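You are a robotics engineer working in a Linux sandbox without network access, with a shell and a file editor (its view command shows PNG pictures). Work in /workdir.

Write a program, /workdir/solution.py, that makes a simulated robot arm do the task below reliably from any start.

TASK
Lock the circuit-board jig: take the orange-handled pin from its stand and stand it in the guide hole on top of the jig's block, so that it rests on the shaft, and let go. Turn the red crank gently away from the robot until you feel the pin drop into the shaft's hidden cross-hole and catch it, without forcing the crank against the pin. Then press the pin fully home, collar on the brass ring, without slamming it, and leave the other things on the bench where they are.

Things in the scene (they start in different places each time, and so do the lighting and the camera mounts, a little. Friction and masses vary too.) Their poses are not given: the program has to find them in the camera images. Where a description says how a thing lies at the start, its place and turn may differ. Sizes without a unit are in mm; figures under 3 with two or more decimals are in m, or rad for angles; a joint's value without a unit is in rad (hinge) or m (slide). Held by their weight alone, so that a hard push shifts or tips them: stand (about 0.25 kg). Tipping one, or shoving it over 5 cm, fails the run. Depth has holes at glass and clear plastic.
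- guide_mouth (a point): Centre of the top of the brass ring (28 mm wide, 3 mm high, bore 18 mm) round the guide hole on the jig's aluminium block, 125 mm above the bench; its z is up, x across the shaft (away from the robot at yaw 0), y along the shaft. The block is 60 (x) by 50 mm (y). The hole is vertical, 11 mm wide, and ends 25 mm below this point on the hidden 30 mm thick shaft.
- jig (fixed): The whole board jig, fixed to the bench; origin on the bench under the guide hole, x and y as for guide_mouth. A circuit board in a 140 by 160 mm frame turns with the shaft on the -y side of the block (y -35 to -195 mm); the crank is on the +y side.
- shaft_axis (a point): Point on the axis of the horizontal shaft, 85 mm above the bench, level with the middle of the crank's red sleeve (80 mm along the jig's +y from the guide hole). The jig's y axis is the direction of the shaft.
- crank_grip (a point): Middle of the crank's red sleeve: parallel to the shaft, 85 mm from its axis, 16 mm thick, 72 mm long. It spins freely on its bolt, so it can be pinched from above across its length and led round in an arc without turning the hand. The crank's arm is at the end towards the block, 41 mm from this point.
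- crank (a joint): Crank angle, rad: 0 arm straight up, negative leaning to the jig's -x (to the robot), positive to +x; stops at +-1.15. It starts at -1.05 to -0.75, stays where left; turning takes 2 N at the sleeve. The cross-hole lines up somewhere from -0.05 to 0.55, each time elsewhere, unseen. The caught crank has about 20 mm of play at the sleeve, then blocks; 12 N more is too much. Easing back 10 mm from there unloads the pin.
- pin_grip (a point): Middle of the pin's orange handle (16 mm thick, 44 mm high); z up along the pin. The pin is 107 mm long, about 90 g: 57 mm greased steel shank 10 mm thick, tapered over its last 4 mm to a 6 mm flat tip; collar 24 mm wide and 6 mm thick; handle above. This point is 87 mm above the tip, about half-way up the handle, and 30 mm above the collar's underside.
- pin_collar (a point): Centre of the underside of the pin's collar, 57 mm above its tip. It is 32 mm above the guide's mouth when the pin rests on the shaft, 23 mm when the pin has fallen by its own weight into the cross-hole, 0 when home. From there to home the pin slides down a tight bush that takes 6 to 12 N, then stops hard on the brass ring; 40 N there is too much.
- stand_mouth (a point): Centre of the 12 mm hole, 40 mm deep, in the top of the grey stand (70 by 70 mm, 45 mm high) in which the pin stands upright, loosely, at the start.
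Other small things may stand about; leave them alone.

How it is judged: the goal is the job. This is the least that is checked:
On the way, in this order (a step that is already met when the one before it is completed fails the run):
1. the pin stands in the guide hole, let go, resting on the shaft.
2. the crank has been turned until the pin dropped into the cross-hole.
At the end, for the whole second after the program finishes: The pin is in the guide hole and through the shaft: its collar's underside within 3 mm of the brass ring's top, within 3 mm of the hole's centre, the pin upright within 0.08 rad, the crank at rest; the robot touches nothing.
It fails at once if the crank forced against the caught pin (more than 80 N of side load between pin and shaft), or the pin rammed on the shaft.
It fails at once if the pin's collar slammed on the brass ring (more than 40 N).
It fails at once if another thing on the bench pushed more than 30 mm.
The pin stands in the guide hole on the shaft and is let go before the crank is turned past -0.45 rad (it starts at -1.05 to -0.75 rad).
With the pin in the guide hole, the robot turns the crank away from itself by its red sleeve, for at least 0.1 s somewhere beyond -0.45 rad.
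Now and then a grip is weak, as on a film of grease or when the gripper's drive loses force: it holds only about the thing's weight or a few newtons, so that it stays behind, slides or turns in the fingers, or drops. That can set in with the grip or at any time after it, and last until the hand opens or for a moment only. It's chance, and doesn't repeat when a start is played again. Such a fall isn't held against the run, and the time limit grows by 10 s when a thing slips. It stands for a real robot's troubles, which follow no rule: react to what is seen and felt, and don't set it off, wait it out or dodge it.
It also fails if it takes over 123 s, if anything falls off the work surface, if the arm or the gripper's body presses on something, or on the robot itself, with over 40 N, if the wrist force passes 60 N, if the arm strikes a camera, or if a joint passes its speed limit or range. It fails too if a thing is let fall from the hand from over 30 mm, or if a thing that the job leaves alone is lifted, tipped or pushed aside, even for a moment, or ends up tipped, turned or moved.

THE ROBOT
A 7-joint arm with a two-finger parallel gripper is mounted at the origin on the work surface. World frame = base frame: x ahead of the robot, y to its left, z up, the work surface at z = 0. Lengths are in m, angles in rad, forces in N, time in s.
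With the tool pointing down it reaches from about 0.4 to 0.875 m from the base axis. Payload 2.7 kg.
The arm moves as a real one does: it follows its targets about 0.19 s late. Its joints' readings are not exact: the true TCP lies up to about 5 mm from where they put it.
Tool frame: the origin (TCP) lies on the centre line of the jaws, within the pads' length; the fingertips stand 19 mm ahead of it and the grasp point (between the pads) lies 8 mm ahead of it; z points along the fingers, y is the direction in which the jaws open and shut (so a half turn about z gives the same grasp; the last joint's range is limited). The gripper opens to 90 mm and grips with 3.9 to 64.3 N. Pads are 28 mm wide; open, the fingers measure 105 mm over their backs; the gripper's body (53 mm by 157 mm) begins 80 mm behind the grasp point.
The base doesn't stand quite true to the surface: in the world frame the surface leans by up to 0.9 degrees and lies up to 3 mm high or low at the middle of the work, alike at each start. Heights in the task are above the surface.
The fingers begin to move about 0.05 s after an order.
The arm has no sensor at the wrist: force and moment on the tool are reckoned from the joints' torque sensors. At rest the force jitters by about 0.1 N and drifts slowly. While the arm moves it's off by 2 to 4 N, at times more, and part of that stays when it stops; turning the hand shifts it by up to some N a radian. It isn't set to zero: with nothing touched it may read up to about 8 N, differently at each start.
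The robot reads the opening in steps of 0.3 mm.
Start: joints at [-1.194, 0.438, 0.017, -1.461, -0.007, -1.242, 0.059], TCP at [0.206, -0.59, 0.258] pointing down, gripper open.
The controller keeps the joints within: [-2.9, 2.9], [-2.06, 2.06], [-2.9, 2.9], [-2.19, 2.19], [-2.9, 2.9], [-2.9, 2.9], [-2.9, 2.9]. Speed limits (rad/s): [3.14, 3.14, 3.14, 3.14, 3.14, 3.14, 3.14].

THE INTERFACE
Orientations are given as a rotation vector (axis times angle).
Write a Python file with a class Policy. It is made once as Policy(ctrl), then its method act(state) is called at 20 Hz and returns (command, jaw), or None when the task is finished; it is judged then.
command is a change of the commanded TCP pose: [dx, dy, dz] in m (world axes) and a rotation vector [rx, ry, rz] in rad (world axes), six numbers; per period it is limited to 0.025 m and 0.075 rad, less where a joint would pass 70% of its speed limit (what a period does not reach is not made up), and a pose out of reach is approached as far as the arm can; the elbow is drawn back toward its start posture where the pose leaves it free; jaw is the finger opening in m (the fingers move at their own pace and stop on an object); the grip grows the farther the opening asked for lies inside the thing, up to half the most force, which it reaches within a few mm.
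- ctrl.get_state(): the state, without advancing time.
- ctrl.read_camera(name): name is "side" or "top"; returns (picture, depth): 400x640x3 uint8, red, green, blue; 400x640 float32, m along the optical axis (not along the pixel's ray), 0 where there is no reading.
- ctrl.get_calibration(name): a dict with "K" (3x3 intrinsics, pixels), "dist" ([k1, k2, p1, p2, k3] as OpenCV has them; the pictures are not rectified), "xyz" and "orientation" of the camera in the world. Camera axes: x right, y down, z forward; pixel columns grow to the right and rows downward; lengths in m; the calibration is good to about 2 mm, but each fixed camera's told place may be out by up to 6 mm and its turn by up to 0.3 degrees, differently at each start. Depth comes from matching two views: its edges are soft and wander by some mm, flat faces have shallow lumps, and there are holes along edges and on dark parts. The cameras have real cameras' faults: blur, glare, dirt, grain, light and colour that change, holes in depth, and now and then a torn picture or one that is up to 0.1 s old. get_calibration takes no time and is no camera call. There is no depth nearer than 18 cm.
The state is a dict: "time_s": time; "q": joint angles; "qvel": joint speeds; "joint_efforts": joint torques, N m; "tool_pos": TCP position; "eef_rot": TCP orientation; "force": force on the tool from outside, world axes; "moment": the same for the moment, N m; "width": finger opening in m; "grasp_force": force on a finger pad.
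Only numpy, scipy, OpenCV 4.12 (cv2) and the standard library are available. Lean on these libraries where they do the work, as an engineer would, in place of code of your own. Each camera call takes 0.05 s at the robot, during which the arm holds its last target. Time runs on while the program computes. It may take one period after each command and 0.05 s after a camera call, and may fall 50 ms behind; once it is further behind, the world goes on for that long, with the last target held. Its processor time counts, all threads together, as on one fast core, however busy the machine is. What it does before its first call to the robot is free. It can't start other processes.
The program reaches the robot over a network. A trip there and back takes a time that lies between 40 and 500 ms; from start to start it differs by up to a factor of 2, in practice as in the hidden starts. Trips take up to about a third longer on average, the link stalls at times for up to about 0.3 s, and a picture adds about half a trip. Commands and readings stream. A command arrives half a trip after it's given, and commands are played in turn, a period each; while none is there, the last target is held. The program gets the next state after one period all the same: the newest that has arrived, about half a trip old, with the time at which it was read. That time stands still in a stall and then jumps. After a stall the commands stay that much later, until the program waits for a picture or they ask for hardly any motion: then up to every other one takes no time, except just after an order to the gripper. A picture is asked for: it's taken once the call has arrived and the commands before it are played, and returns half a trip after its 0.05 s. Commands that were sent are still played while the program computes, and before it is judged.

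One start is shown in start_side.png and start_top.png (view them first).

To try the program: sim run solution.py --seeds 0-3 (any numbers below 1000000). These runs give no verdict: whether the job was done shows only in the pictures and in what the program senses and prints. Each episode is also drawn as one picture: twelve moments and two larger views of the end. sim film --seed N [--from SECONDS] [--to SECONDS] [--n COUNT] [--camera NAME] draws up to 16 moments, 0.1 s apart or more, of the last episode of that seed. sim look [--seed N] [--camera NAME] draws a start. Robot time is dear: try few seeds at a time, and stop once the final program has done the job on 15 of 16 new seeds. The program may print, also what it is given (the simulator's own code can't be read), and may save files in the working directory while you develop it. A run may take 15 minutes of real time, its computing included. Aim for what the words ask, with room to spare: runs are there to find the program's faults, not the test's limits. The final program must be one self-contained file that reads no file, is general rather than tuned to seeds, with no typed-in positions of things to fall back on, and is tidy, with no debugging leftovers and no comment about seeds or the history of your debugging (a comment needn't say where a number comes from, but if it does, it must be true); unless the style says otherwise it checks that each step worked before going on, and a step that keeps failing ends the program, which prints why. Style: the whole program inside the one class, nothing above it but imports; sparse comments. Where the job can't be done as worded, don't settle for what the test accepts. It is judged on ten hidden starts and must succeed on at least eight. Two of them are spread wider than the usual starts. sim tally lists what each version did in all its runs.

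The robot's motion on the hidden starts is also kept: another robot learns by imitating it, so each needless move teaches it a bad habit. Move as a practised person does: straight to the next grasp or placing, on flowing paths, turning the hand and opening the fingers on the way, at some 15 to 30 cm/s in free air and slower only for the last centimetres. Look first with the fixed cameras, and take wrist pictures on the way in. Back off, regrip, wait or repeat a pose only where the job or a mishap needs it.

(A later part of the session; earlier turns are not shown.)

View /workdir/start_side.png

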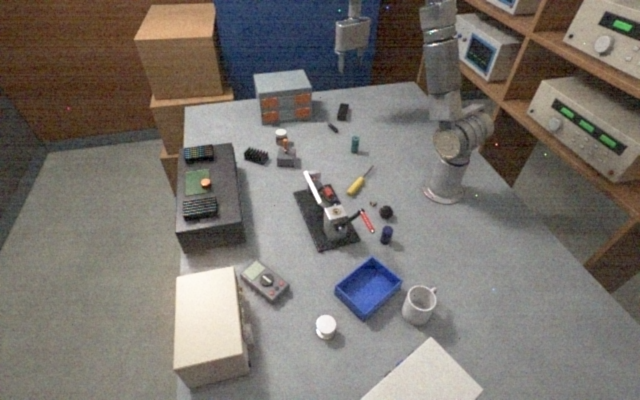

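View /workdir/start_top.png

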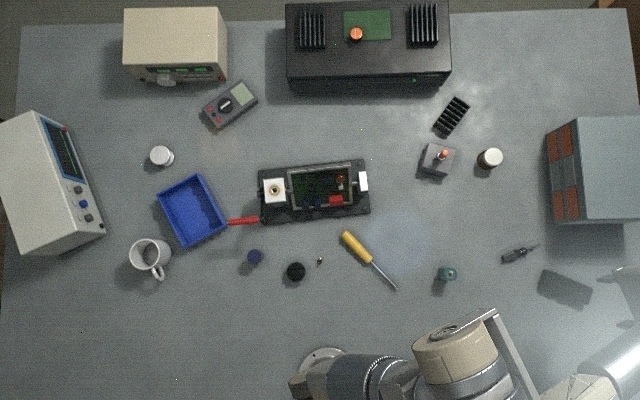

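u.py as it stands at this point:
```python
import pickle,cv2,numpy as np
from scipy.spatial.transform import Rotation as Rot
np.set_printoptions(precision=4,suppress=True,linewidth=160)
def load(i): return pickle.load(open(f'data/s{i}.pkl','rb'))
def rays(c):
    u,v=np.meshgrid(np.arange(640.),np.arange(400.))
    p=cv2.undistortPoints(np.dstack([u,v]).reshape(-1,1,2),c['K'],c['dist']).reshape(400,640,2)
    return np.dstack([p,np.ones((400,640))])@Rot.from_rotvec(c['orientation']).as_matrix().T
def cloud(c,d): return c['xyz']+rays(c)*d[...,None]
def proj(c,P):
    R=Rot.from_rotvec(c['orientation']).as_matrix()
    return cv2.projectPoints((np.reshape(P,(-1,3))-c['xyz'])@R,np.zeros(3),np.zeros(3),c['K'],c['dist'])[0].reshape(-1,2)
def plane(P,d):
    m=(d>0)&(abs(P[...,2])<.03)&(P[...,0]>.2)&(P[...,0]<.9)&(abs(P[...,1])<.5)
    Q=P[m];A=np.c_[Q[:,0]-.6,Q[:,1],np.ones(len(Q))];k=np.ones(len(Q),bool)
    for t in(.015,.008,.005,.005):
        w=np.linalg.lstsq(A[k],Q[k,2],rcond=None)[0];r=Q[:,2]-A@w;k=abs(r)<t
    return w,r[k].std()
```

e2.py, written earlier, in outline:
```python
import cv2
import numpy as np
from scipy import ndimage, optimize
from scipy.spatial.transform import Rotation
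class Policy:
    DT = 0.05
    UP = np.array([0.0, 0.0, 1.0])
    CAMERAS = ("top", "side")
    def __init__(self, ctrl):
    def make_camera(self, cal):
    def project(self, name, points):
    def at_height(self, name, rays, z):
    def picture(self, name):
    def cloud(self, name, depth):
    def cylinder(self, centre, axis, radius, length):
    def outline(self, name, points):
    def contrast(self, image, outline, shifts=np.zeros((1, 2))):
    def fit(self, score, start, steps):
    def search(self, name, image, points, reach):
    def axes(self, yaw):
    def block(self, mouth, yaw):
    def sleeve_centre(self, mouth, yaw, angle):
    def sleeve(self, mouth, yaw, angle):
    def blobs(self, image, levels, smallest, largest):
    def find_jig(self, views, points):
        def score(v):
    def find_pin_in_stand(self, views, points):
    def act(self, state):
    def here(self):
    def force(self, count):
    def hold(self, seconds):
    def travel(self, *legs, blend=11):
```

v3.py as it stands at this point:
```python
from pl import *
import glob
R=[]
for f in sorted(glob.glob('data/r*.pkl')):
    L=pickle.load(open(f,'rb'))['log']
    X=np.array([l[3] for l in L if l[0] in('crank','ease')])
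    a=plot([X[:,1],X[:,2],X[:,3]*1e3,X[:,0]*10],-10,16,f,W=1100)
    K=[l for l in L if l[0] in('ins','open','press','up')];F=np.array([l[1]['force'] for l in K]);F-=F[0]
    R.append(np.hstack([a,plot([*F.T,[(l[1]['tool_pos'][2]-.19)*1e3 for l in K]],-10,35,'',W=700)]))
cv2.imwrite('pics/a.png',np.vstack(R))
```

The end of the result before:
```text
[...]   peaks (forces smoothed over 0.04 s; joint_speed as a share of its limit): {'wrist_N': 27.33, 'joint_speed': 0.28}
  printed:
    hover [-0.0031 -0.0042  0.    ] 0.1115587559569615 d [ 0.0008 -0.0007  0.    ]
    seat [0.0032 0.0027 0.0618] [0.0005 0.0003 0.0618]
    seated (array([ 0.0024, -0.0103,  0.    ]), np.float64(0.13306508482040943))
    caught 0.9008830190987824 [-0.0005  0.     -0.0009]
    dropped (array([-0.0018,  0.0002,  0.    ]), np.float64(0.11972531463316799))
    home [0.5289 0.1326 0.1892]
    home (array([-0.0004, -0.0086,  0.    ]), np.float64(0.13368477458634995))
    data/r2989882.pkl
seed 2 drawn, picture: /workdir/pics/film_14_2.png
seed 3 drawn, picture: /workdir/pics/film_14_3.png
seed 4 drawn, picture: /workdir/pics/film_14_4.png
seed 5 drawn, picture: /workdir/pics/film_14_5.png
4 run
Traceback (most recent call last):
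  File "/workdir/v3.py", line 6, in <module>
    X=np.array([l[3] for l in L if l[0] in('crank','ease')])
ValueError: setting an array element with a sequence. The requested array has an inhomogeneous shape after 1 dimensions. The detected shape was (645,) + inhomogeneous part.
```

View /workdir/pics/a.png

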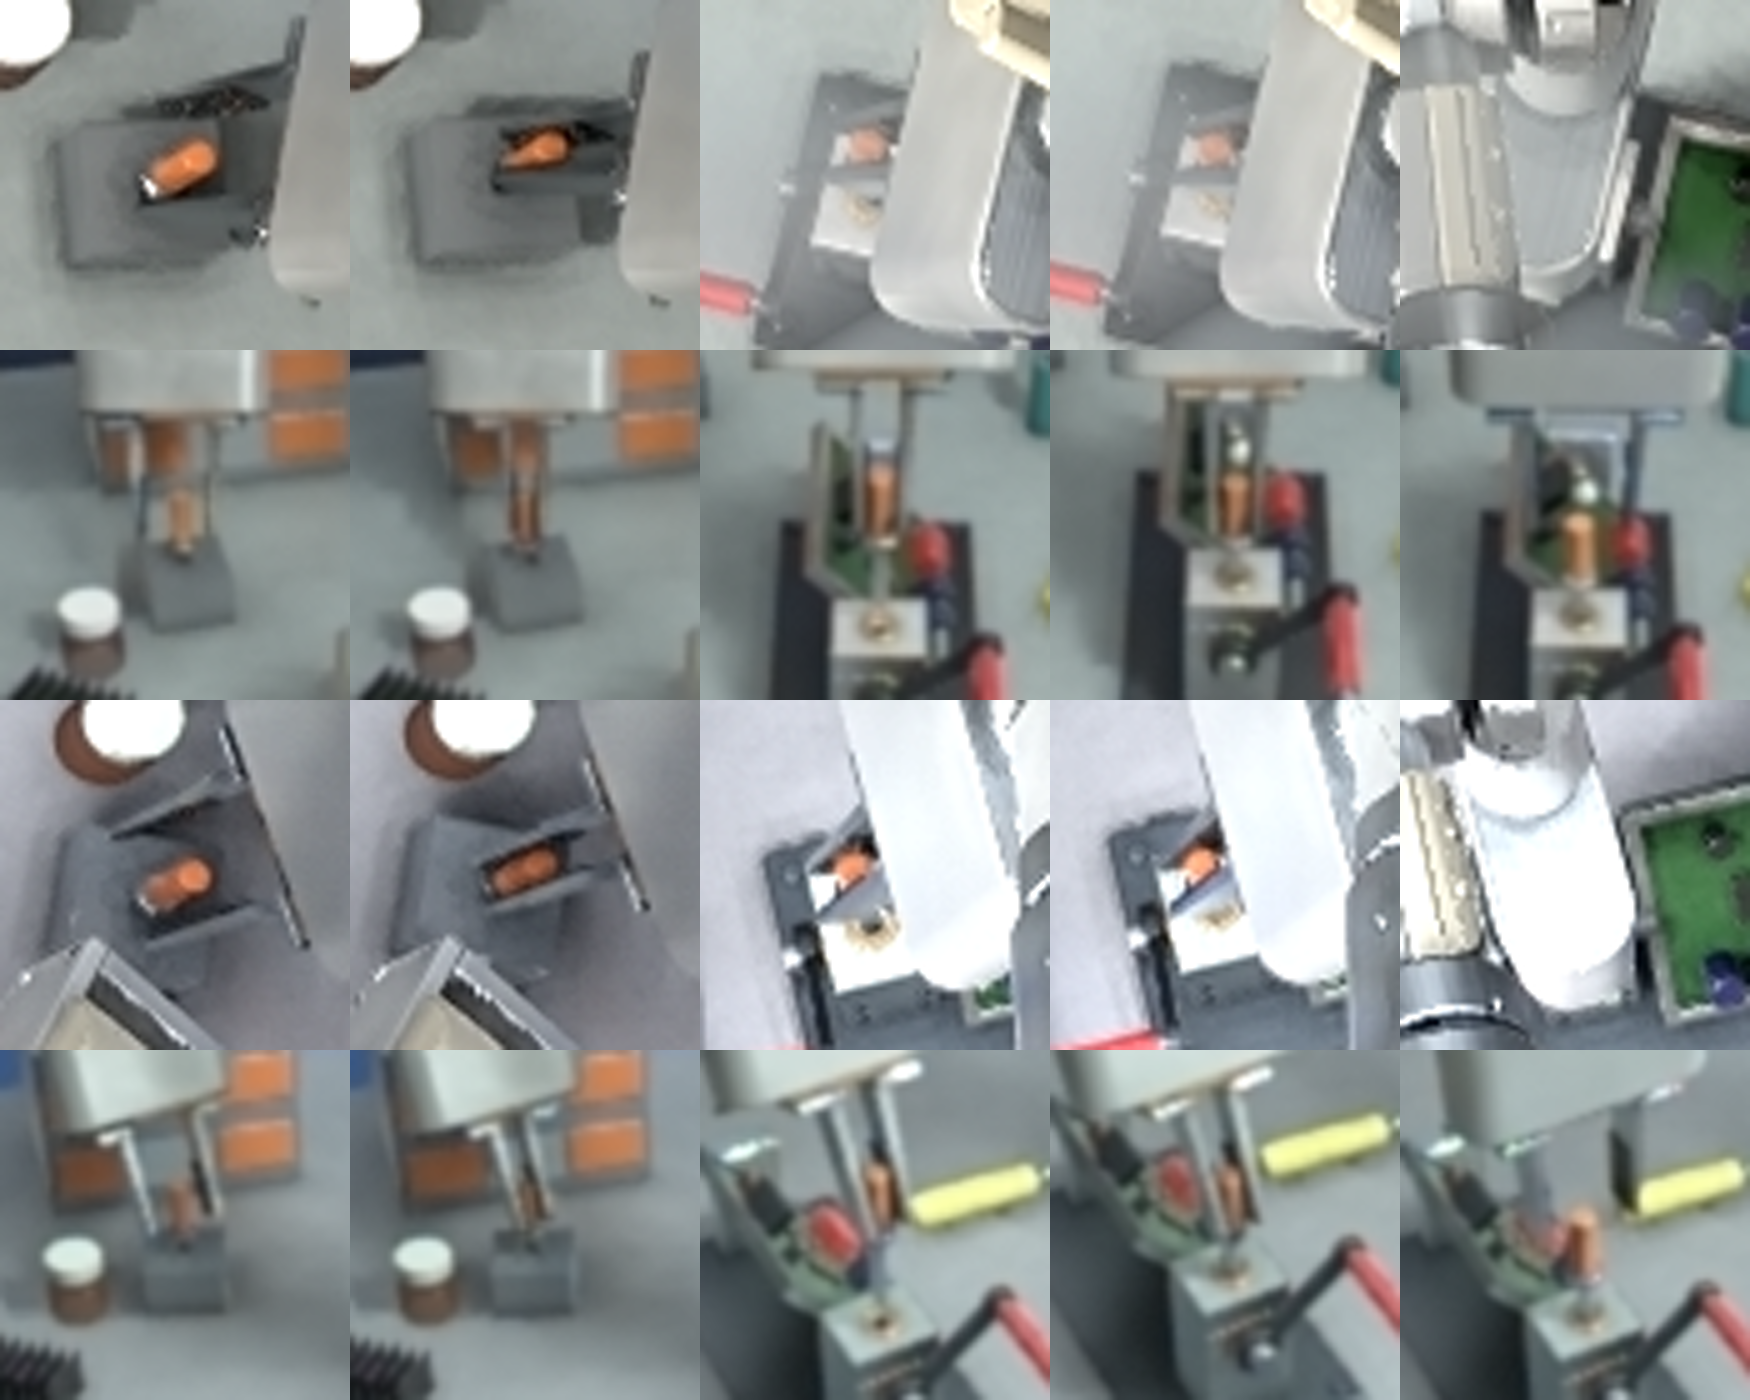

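```bash
cd /workdir; sed -i "s/if l\[0\] in('crank','ease')\])/if isinstance(l[3],tuple)])/; s/\[X\[:,1\],/[-X[:,1],/; s/-10,16,f/-10,35,f/; s#pics/a.png#pics/p1.png#" v3.py; python3 v3.py
cat > v4.py <<'E'
from u import *
import glob,sys
rows=[]
for f in sys.argv[1:] or sorted(glob.glob('data/r*.pkl')):
    d=pickle.load(open(f,'rb'));m=d['info']['info'][0] if 'info' in d['info'] else d['info']['mouths']
    u,v=proj(d['cal']['side'],m['side']+[0,0,.06])[0].astype(int)
    r=[cv2.resize(s[3][0][v-35:v+30,u-25:u+25,::-1],None,fx=6,fy=6,interpolation=cv2.INTER_CUBIC) for s in d['shots'] if s[1]=='side'][:6]
    rows.append(np.hstack(r+[r[0]*0]*(6-len(r))))
cv2.imwrite('pics/p2.png',np.vstack(rows))
E
python3 v4.py
```

View /workdir/pics/p1.png

View /workdir/pics/p2.png

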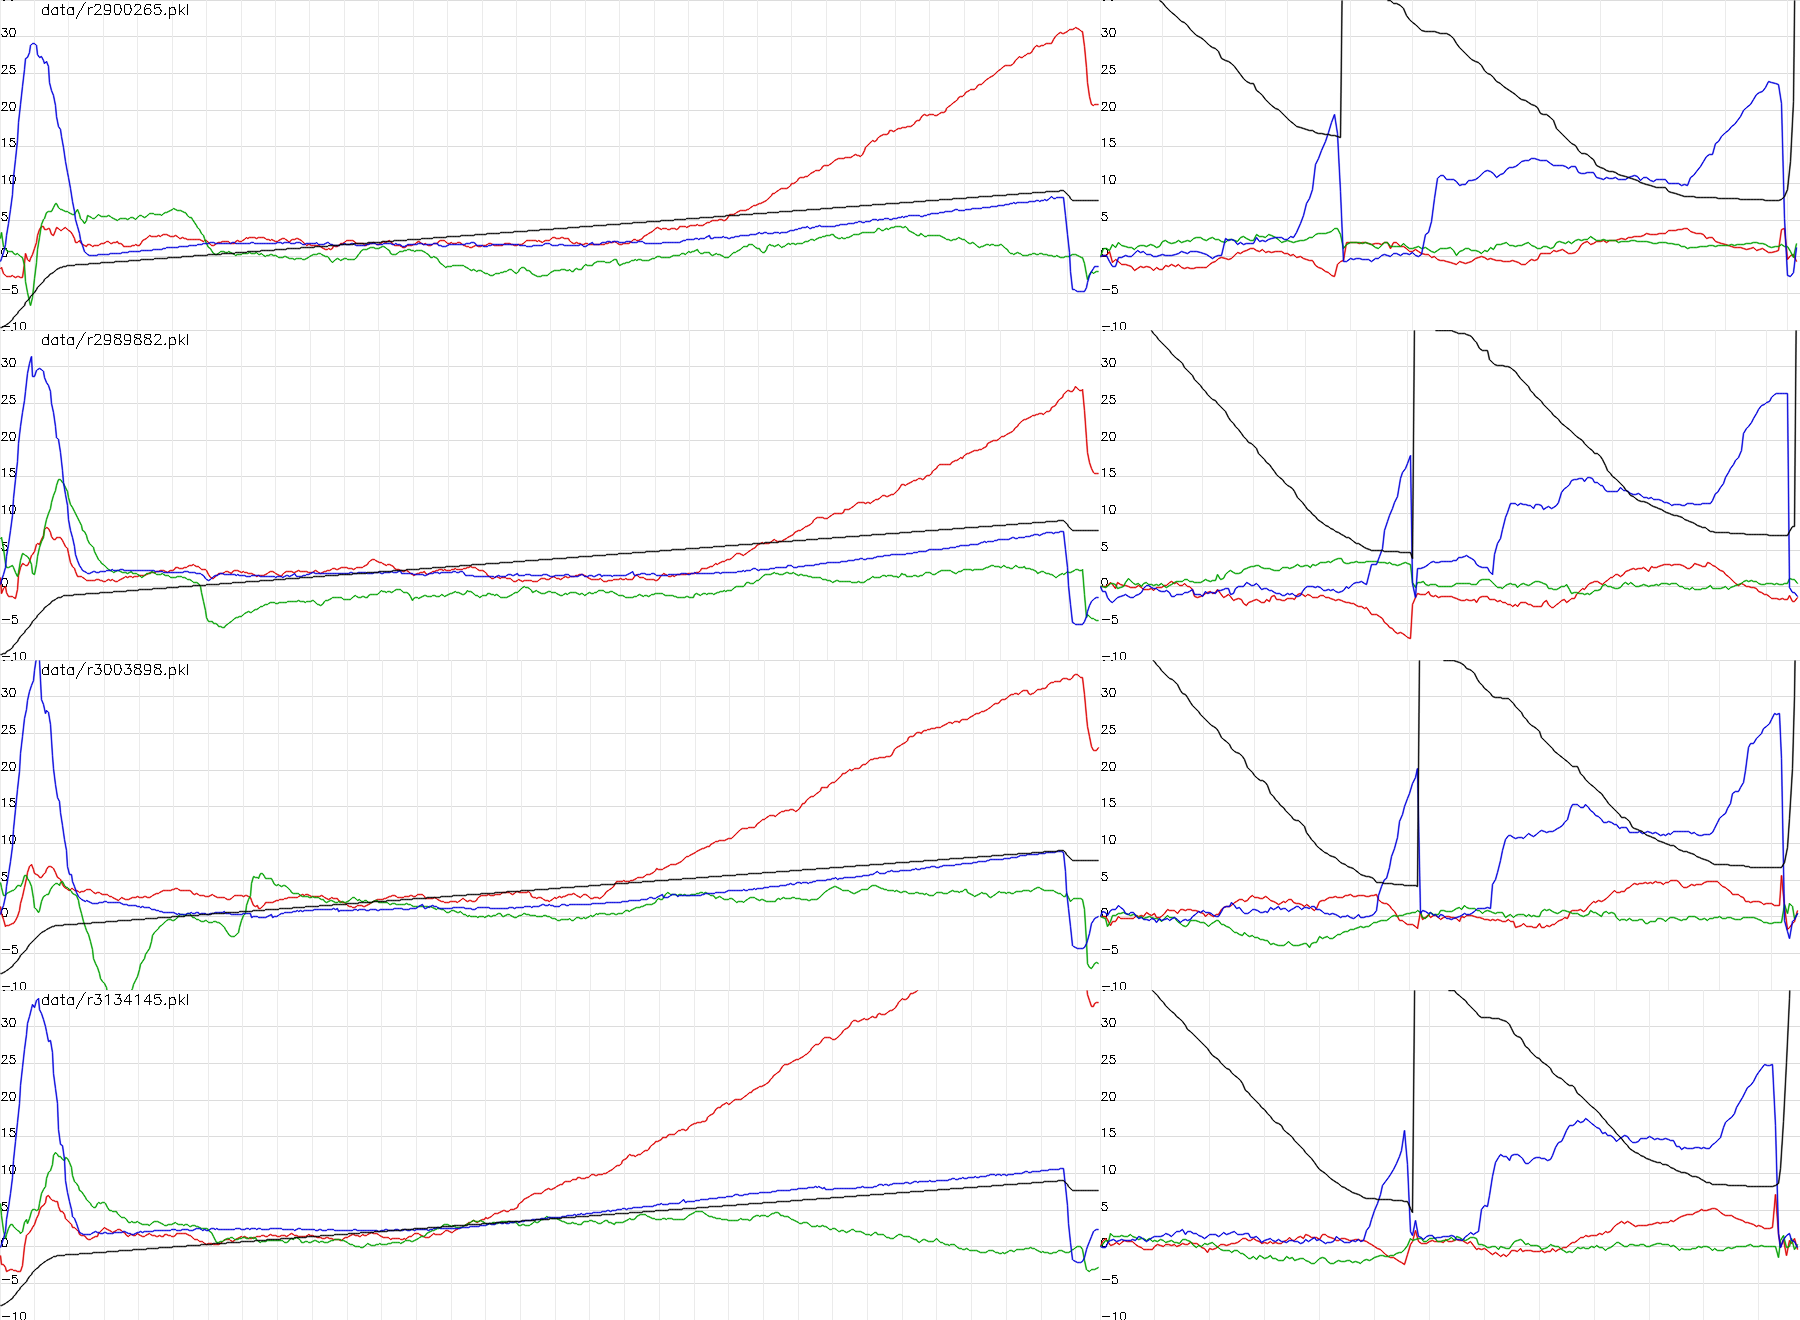

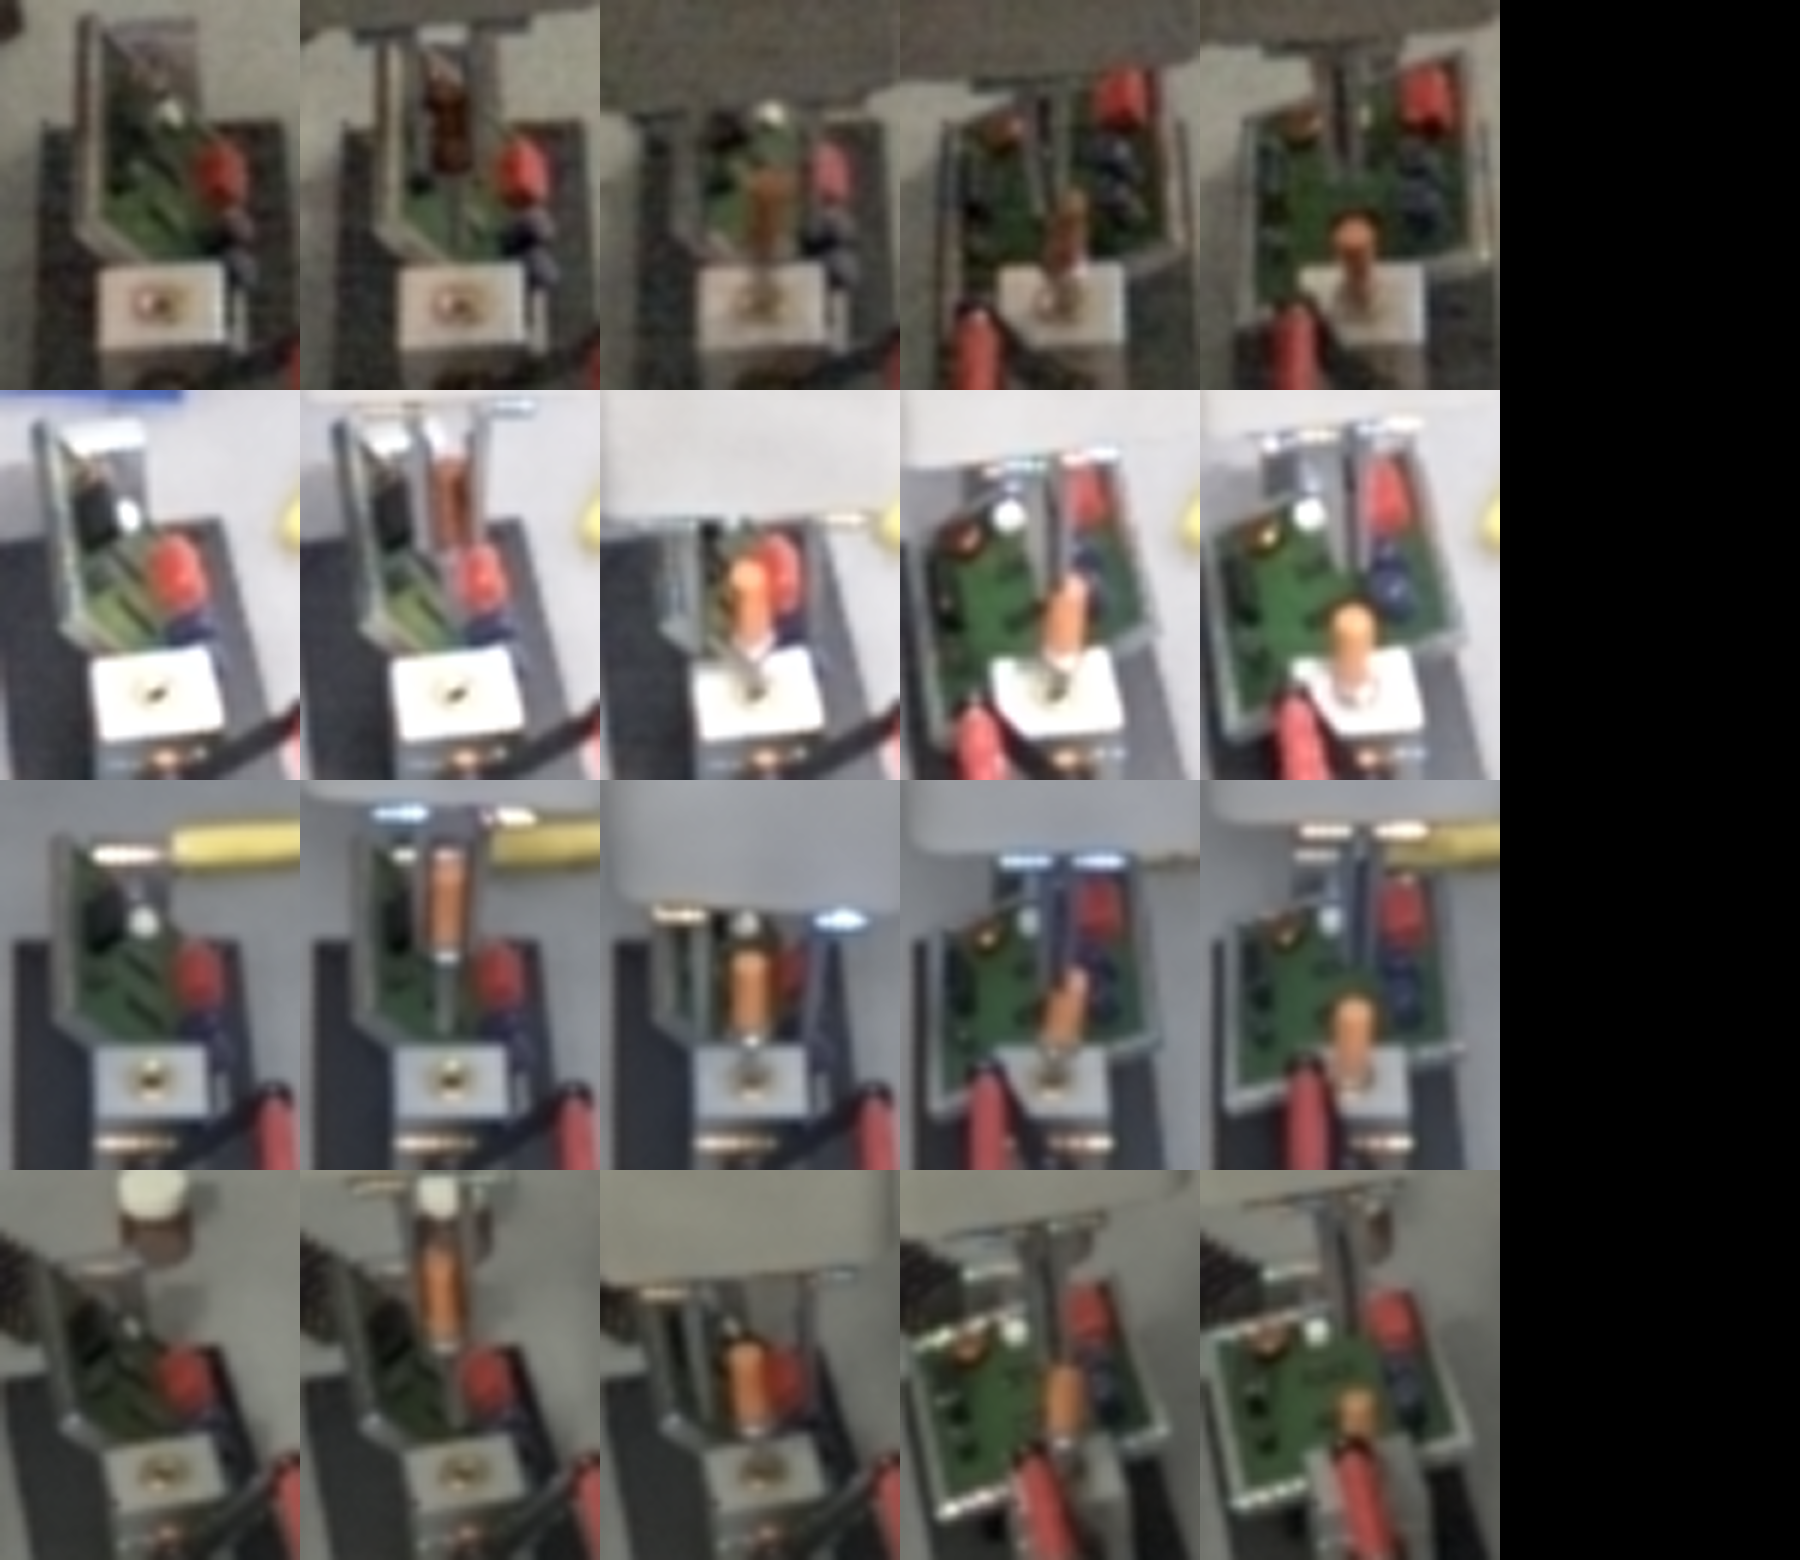

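```bash
cd /workdir; cat > t2.py <<'E'
from u import *
import glob
from e2 import Policy
class C:
    def __init__(s,d): s.d=d
    def get_calibration(s,n): return s.d['cal'][n]
rows=[]
for f in sorted(glob.glob('data/r*.pkl')):
    d=pickle.load(open(f,'rb'));m,yaw,a,pin=d['info']['info'];p=Policy(C(d));U=p.UP;mouth=(m['top']+m['side'])/2
    S=[s for s in d['shots'] if s[1]=='side'];row=[]
    p.state=S[1][2]
    for k,ex in((1,p.here()-.002*U+m['side']-mouth),(2,m['side']+.06*U),(4,m['side']+.028*U)):
        rgb=S[k][3][0];r,g,b=cv2.split(cv2.GaussianBlur(rgb.astype('f4'),(0,0),.7))
        Fs=[np.minimum(2*(r-g),3*(g-b)).clip(0)/(r+30),np.minimum(2*(r-g),3*(g-b)).clip(0)/600,(r-b)/600,(r-g)/300]
        print(f,k,*[(p.search('side',F,p.cylinder(ex,U,.008,.044),.02)[0][:2]*1e3).round(1) for F in Fs], (S[k][2]['tool_pos']-d['log'][min(S[k][0],len(d['log'])-1)-1][2][:3]))
        u,v=p.project('side',ex)[0].astype(int)
        for src in(rgb[...,::-1],cv2.cvtColor(np.clip(Fs[2]*1000+40,0,255).astype('u1'),8)):
            im=cv2.resize(src[v-14:v+22,u-12:u+12],None,fx=12,fy=12,interpolation=0)
            for q in np.vstack([p.outline('side',p.cylinder(ex,U,.008,.044))[0],p.outline('side',p.block(m['side'],yaw))[0]]): cv2.circle(im,tuple(((q-[u-12,v-14]+.5)*12).astype(int).tolist()),1,(255,255,0))
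            row.append(im)
    rows.append(np.hstack(row))
    if '2900265' in f:
        for i,l in enumerate(d['log']):
            if l[0] in('close','carry','hover','ins') and i%4==0: print(l[0],l[1]['time_s'],l[1]['tool_pos'],l[1]['force'].round(1),round(l[1]['width'],4),round(l[1]['grasp_force'],1))
cv2.imwrite('pics/p2.png',np.vstack(rows))
E
python3 t2.py
```

View /workdir/pics/p2.png

```text
data/r2900265.pkl 1 [-1.1  6.6] [ -3.6 -13.1] [-1.9 -3.5] [-0.5  0.8] [ 0.0002 -0.0009  0.0091]
data/r2900265.pkl 2 [-6.5 -5.3] [-6.8 -3.9] [-7.2 -4.1] [-6.8 -3.9] [-0.0015 -0.0008  0.0069]
data/r2900265.pkl 4 [-1. -8.] [-0.6 -5.9] [-1.1 -6. ] [-0.8 -7.1] [-0.0001 -0.0013  0.008 ]
close 3.5583 [ 0.5477 -0.4393  0.1185] [-4.3  1.8 -0.9] 0.0499 0.0
close 3.7583 [ 0.5475 -0.4384  0.1041] [-5.6  2.7 -0.8] 0.0499 0.0
close 3.9333 [ 0.548  -0.438   0.1016] [-5.3  2.8 -0.4] 0.0424 0.0
close 4.1417 [ 0.5484 -0.4375  0.1013] [-5.4  2.4 -0.1] 0.0185 0.0
carry 4.3 [ 0.5486 -0.4373  0.1012] [-5.7  1.6  0.7] 0.0153 32.2
carry 4.5667 [ 0.5488 -0.4371  0.1012] [-6.1  1.4  2.5] 0.0153 32.2
carry 4.75 [ 0.5488 -0.4371  0.1011] [-5.9  1.7  4.2] 0.0153 32.2
carry 4.9667 [ 0.5486 -0.4376  0.1011] [-5.3  2.1  5.6] 0.0153 32.2
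carry 5.175 [ 0.5446 -0.4345  0.1058] [-5.2  2.7 -3.9] 0.0153 32.2
carry 5.3667 [ 0.5465 -0.4367  0.134 ] [-5.6  2.5 -3.6] 0.0153 32.2
carry 5.575 [ 0.5475 -0.4379  0.1741] [-5.   1.7 -4. ] 0.0153 32.2
carry 5.7833 [ 0.5479 -0.4377  0.2226] [-5.2  2.2 -4. ] 0.0153 32.2
carry 5.9583 [ 0.5467 -0.4326  0.2582] [-6.  -0.6 -2.4] 0.0153 32.2
carry 6.1667 [ 0.5524 -0.3991  0.2798] [-4.4 -0.5 -2.3] 0.0153 32.2
carry 6.375 [ 0.5556 -0.3462  0.282 ] [-5.6 -0.6 -1.3] 0.0153 32.2
carry 6.55 [ 0.5594 -0.3036  0.2833] [-5.8  0.5 -1.3] 0.0153 32.2
carry 6.7 [ 0.5631 -0.2661  0.2839] [-3.9 -0.8 -3.4] 0.0153 32.1
carry 6.975 [ 0.5697 -0.1974  0.2851] [-4.3 -1.3 -3.8] 0.0153 32.1
carry 7.1667 [ 0.5744 -0.1492  0.2858] [-3.9  1.2 -2.4] 0.0153 32.1
carry 7.3417 [ 0.5785 -0.1049  0.2864] [-5.2  2.1 -2.7] 0.0153 32.1
carry 7.55 [ 0.5835 -0.0529  0.2873] [-5.2  1.2 -1.2] 0.0153 32.2
carry 7.775 [0.5871 0.0029 0.2874] [-4.6  0.5 -4.2] 0.0153 32.2
carry 7.975 [0.5912 0.0523 0.2911] [-5.3  0.8 -2.8] 0.0153 32.1
carry 8.175 [0.5956 0.0987 0.2906] [-4.1  1.7 -2.2] 0.0153 32.1
carry 8.3667 [0.598  0.1254 0.2803] [-4.9  2.  -2.3] 0.0153 32.1
hover 9.1417 [0.6018 0.132  0.256 ] [-4.8 -0.2 -1.4] 0.0153 32.2
hover 9.3583 [0.6017 0.1322 0.2559] [-5.1 -0.2 -1.3] 0.0153 32.2
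hover 9.575 [0.6017 0.1322 0.2554] [-5.  -0.6 -1. ] 0.0153 32.1
hover 9.7667 [0.6026 0.1317 0.2511] [-4.6  0.3 -1.6] 0.0156 18.3
ins 9.9417 [0.6027 0.1301 0.2412] [-4.7  1.6 -0.9] 0.0156 17.4
ins 10.1083 [0.6029 0.1288 0.2329] [-5.3  1.7 -2.3] 0.0156 17.4
ins 10.3583 [0.6034 0.1283 0.229 ] [-6.1  1.8 -1. ] 0.0156 17.4
ins 10.5667 [0.6034 0.1283 0.2274] [-6.2  2.  -0.4] 0.0156 17.4
ins 10.7583 [0.6034 0.1283 0.2258] [-6.8  2.  -1.1] 0.0156 17.4
ins 10.9667 [0.6033 0.1283 0.2241] [-6.2  2.7 -0.9] 0.0156 17.4
ins 11.175 [0.6033 0.1282 0.2224] [-6.   2.6 -0.6] 0.0156 17.4
ins 11.35 [0.6033 0.1283 0.221 ] [-6.5  2.5 -0.4] 0.0156 17.4
ins 11.5333 [0.6033 0.1283 0.2196] [-6.4  2.8 -0.6] 0.0156 17.4
ins 11.6917 [0.6033 0.1283 0.2183] [-5.6  2.8 -1.1] 0.0156 17.4
ins 11.975 [0.6036 0.1284 0.2166] [-5.3  2.9  1.2] 0.0156 17.4
ins 12.1667 [0.6035 0.1285 0.2149] [-4.4  3.   0.9] 0.0156 17.4
ins 12.3 [0.6035 0.1285 0.2136] [-3.8  2.7  0.8] 0.0156 17.4
ins 12.5667 [0.6034 0.1285 0.2114] [-4.3  3.2  1. ] 0.0156 17.4
ins 12.7583 [0.6034 0.1286 0.21  ] [-4.2  2.9  1.5] 0.0156 17.4
ins 12.95 [0.6034 0.1287 0.2085] [-4.8  2.5  1.6] 0.0156 17.4
ins 13.1333 [0.6036 0.1288 0.2074] [-5.2  2.7  4.6] 0.0156 17.7
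data/r2989882.pkl 1 [-3.1 -4.2] [-3.1 -3.5] [-3.  -7.4] [-3.  -8.9] [ 0.0006 -0.002   0.0092]
data/r2989882.pkl 2 [  2.4 -10.3] [ 0.9 -7.1] [-14.8 -17.2] [-16.2 -17.8] [-0.0011 -0.0019  0.0067]
data/r2989882.pkl 4 [-0.4 -8.6] [-1.4 -6.1] [-0.8 -4.9] [-0.5 -4.8] [-0.0002 -0.0019  0.0077]
data/r3003898.pkl 1 [ 5.5 -1.4] [ 5.5 -1.8] [ 5.2 -3.8] [ 5.3 -4.2] [-0.0002 -0.0008  0.0088]
data/r3003898.pkl 2 [-7.3 -8.2] [ 1.7 -3.1] [ 2.1 -2.4] [ 2.6 -1.9] [-0.0019 -0.0004  0.0066]
data/r3003898.pkl 4 [-0.9 -3.7] [-0.5 -0.1] [-2.  -3.3] [-1.6 -3.2] [-0.0004 -0.0021  0.0074]
data/r3134145.pkl 1 [1.6 4.9] [3.2 4.5] [3.1 3.3] [2.9 2.6] [ 0.0002 -0.001   0.0093]
data/r3134145.pkl 2 [ 7.7 -6.8] [ 4.2 -2. ] [ 3.4 -1.8] [ 3.5 -0.8] [-0.0018 -0.      0.0064]
data/r3134145.pkl 4 [-0.4 -7.9] [ 0.  -2.4] [2.5 6.2] [ 4.1 12.9] [-0.0002 -0.0004  0.0082]
```

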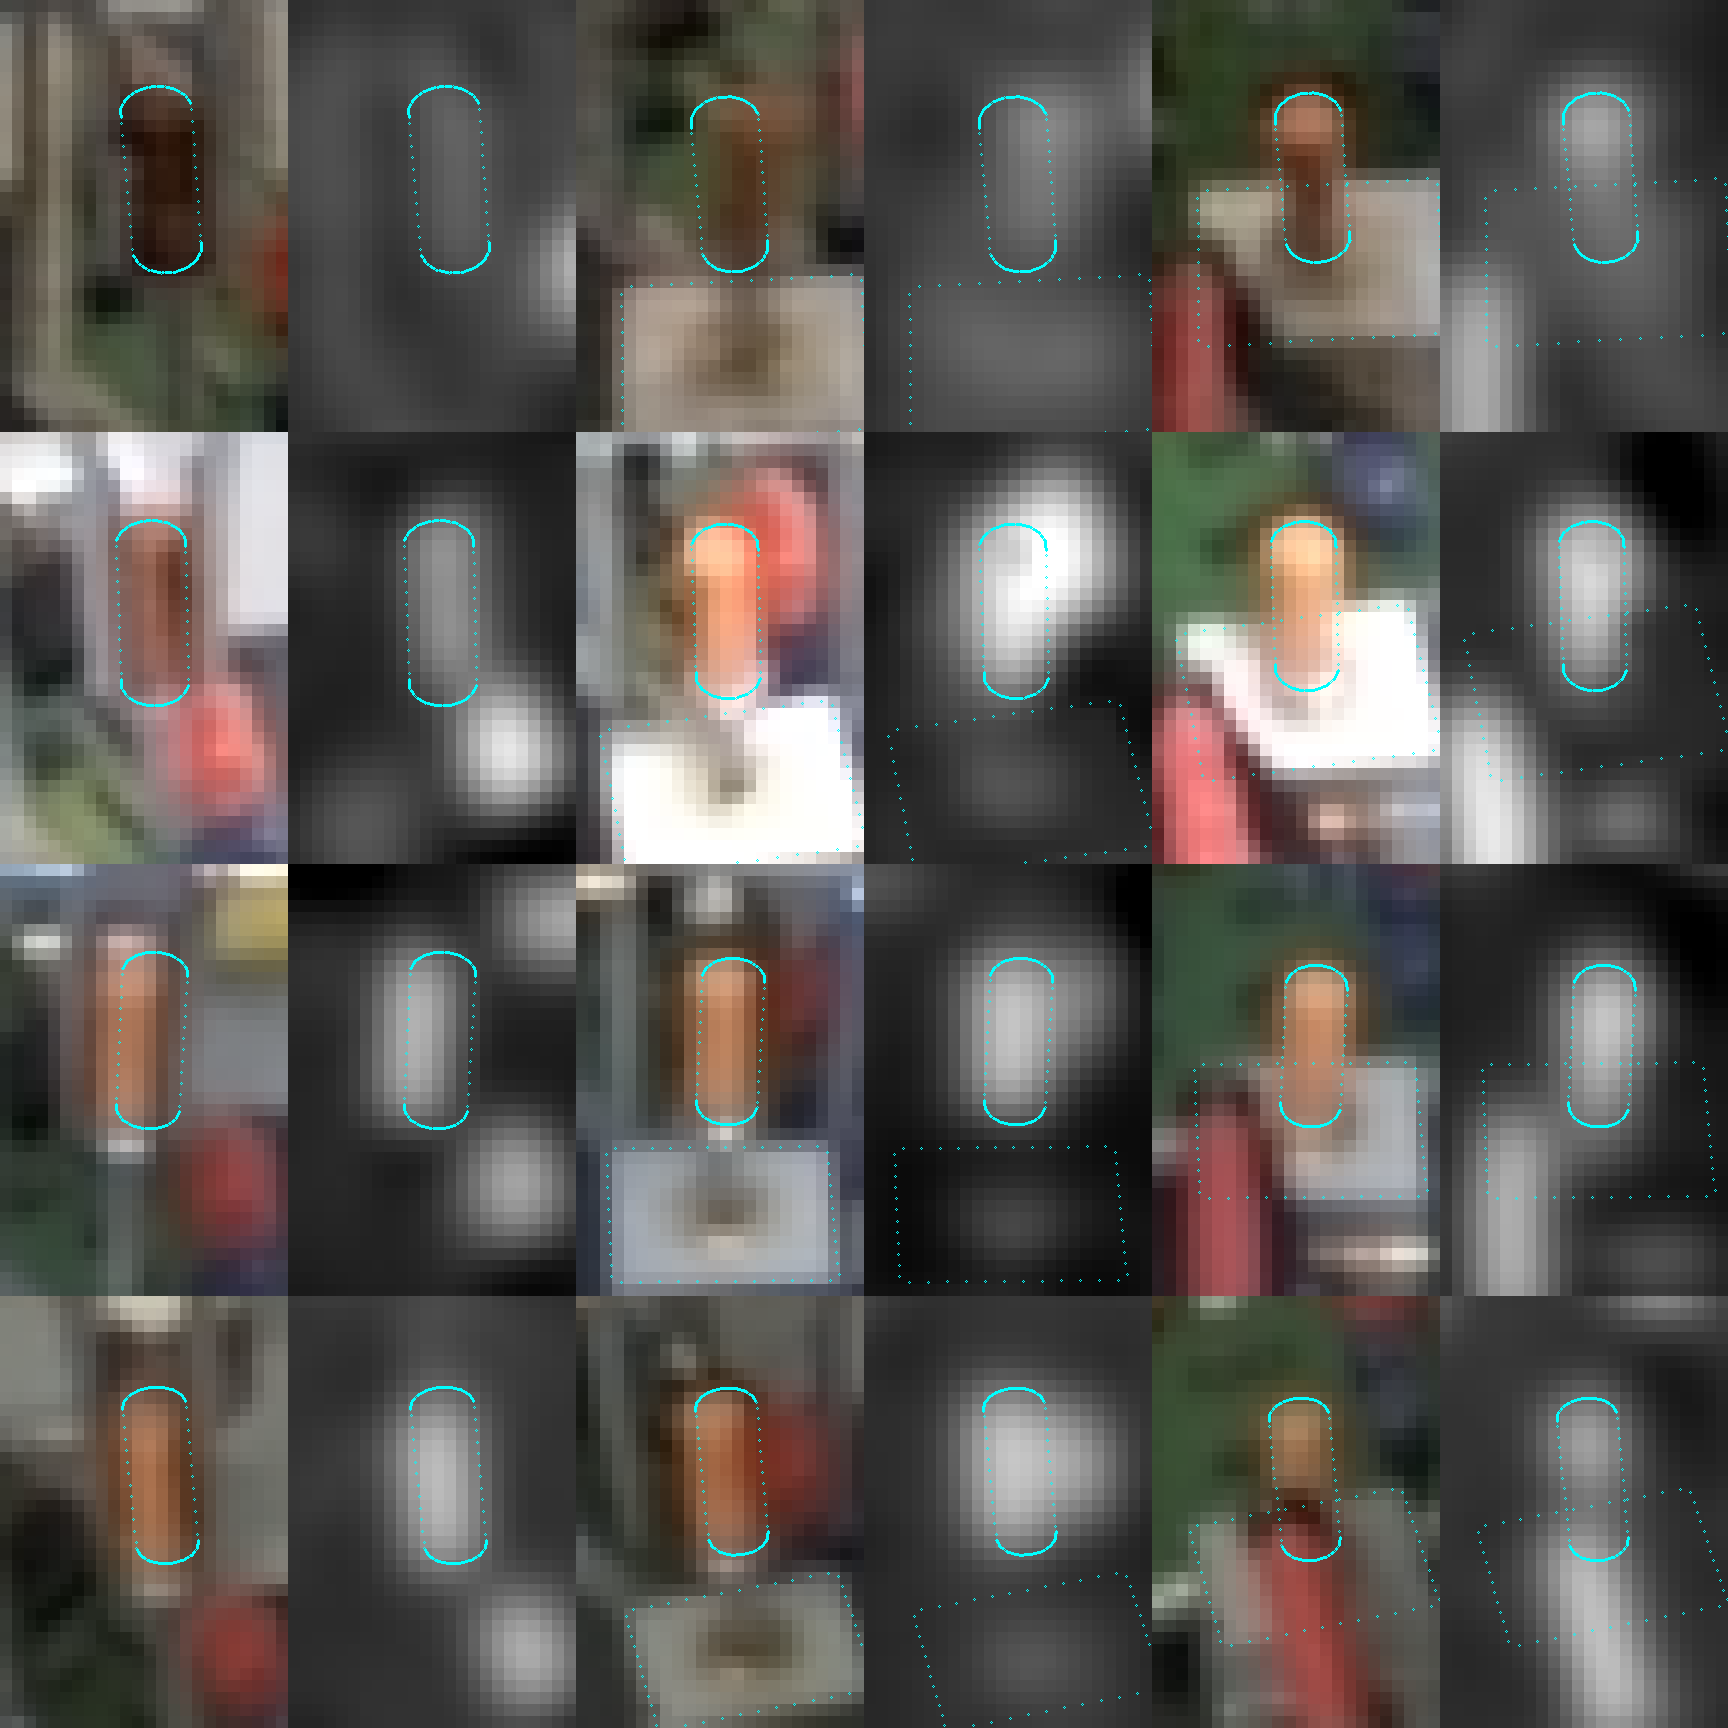

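```bash
cd /workdir; cat > t3.py <<'E'
from u import *
import time
from e2 import Policy
class C:
    def __init__(s,d): s.d=d;s.k=0
    def get_calibration(s,n): return s.d[n+'_cal']
    def read_camera(s,n): return s.d[n][s.k]
def refine(self,name,rgb,centre,cb=1.6):
    U=self.UP
    corner=self.project(name,centre)[0].astype(int)-16
    patch=cv2.cvtColor(rgb[corner[1]:corner[1]+32,corner[0]:corner[0]+32],cv2.COLOR_RGB2YCrCb).astype('f4')
    def mask(pts):
        im=np.zeros((256,256),'u1');h=cv2.convexHull(((self.project(name,pts)-corner+.5)*8).astype('i4'));cv2.fillConvexPoly(im,h,1);return im.astype('f4')
    cap=mask(self.cylinder(centre+.022*U,U,.008,0));body=mask(self.cylinder(centre,U,.008,.044));col=mask(self.cylinder(centre-.025*U,U,.012,.006))
    M=cv2.resize(np.dstack([cap,body,col*(1-body)]),(32,32),interpolation=cv2.INTER_AREA)
    near=cv2.dilate((M[...,1]>.5).astype('u1'),cv2.getStructuringElement(2,(7,7)))>0
    rows,cols=np.nonzero(near)
    Q=[np.linalg.qr(np.c_[cv2.GaussianBlur(M,(0,0),b)[near],np.ones(len(rows)),rows,cols])[0] for b in(.6,cb,cb)]
    from scipy import ndimage
    o=self.project(name,centre)[0]
    def res(v):
        du,dv=self.project(name,centre+[*v,0])[0]-o;r=[]
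        for c in range(3):
            y=ndimage.map_coordinates(patch[...,c],[rows+dv,cols+du],order=3,mode='nearest').astype(float)
            r.append(np.mean((y-Q[c]@(Q[c].T@y))**2))
        return np.array(r)
    v,s=self.fit(lambda v:-np.log(res(v)+1).sum(),[0,0],[.002,.002])
    return centre+[*v,0],res(v)**.5
if __name__=='__main__':
  row=[]
  for i in range(8):
    c=C(load(i));p=Policy(c)
    for c.k in range(2):
        V={n:p.picture(n) for n in p.CAMERAS};P=p.cloud('top',V['top']['depth'])
        pin=p.find_pin_in_stand(V,P);rgb=c.read_camera('top')[0]
        R=[refine(p,'top',rgb,pin,cb) for cb in(.8,1.2,1.7)];q=R[1][0]
        k=(np.linalg.norm(P[...,:2]-pin[:2],axis=2)<.06)&(abs(P[...,2]-.045)<.012)
        print(i,pin,*[(((a-pin)[:2]*1e3).round(1).tolist(),b.round(1).tolist()) for a,b in R])
    u,v=p.project('top',pin)[0].astype(int)
    im=cv2.resize(rgb[v-16:v+16,u-16:u+16,::-1],None,fx=14,fy=14,interpolation=0)
    for x,col in((pin,(255,255,0)),(q,(0,0,0))):
        for w in p.outline('top',p.cylinder(x,p.UP,.008,.044))[0]: cv2.circle(im,tuple(((w-[u-16,v-16]+.5)*14).astype(int).tolist()),1,col)
    row.append(im)
  cv2.imwrite('pics/p2.png',np.vstack([np.hstack(row[:4]),np.hstack(row[4:])]))
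E
python3 t3.py
```

View /workdir/pics/p2.png

```text
0 [ 0.5716 -0.4126  0.09  ] ([-0.7, 3.2], [20.3, 3.8, 3.0]) ([-0.7, 3.1], [20.5, 2.4, 1.8]) ([-0.6, 3.0], [20.6, 1.7, 1.0])
0 [ 0.5716 -0.4126  0.09  ] ([-0.8, 3.2], [20.3, 3.7, 3.0]) ([-0.6, 3.0], [20.6, 2.4, 1.8]) ([-0.7, 3.0], [20.5, 1.6, 1.0])
1 [ 0.5177 -0.4309  0.09  ] ([-0.7, 0.8], [17.2, 3.6, 2.9]) ([-0.5, 0.7], [17.5, 2.5, 1.8]) ([-0.5, 0.7], [17.5, 2.2, 0.9])
1 [ 0.5177 -0.4309  0.09  ] ([-0.7, 0.9], [17.3, 3.6, 2.9]) ([-0.5, 0.7], [17.6, 2.6, 1.7]) ([-0.5, 0.6], [17.8, 2.2, 0.8])
2 [ 0.5683 -0.2426  0.09  ] ([-1.7, 3.3], [22.3, 4.2, 3.2]) ([-1.7, 3.3], [22.4, 3.4, 2.2]) ([-1.6, 3.1], [22.5, 2.9, 1.4])
2 [ 0.5648 -0.2419  0.09  ] ([1.5, 2.0], [23.8, 3.9, 2.9]) ([1.6, 2.0], [23.8, 3.0, 2.0]) ([1.8, 1.9], [24.0, 2.4, 1.6])
3 [ 0.4019 -0.3121  0.09  ] ([0.6, 3.3], [20.7, 3.1, 2.5]) ([0.7, 3.0], [20.7, 1.9, 1.6]) ([0.7, 2.5], [20.9, 1.2, 1.0])
3 [ 0.4016 -0.3118  0.09  ] ([0.9, 2.9], [20.4, 3.1, 2.5]) ([0.9, 2.5], [20.5, 2.0, 1.5]) ([1.0, 2.0], [20.1, 1.2, 0.9])
4 [ 0.545  -0.4384  0.09  ] ([-1.3, 0.9], [26.8, 4.0, 2.9]) ([-1.3, 0.8], [26.8, 3.1, 1.9]) ([-1.4, 0.9], [26.8, 2.7, 1.4])
4 [ 0.5453 -0.4384  0.09  ] ([-1.6, 1.2], [26.6, 4.0, 3.0]) ([-1.7, 1.1], [26.7, 2.8, 2.0]) ([-1.6, 1.0], [26.7, 2.2, 1.3])
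5 [0.5509 0.2673 0.09  ] ([3.0, 2.0], [18.1, 4.6, 3.2]) ([2.4, 1.5], [18.9, 4.4, 2.8]) ([0.9, -0.8], [22.6, 3.8, 2.4])
5 [0.5507 0.2673 0.09  ] ([3.5, 3.2], [16.7, 4.7, 3.4]) ([2.6, 1.7], [18.9, 4.5, 2.8]) ([2.0, 1.2], [19.8, 4.2, 2.5])
6 [0.5134 0.3881 0.09  ] ([-1.5, -1.5], [26.1, 3.8, 3.4]) ([-1.4, -1.5], [26.2, 2.8, 2.3]) ([-1.3, -1.4], [26.3, 2.4, 1.7])
6 [0.5142 0.387  0.09  ] ([-2.6, -1.1], [27.6, 3.8, 2.7]) ([-2.2, -0.7], [28.1, 2.9, 1.7]) ([-1.7, 0.3], [28.0, 2.1, 1.3])
7 [ 0.5156 -0.4402  0.09  ] ([-1.5, 1.0], [24.6, 3.6, 3.0]) ([-1.4, 0.8], [24.6, 2.7, 2.0]) ([-1.3, 0.6], [24.7, 2.3, 1.4])
7 [ 0.5156 -0.4402  0.09  ] ([-1.4, 0.9], [24.5, 3.5, 2.9]) ([-1.3, 0.8], [24.5, 2.7, 2.0]) ([-1.2, 0.6], [24.6, 2.2, 1.4])
```

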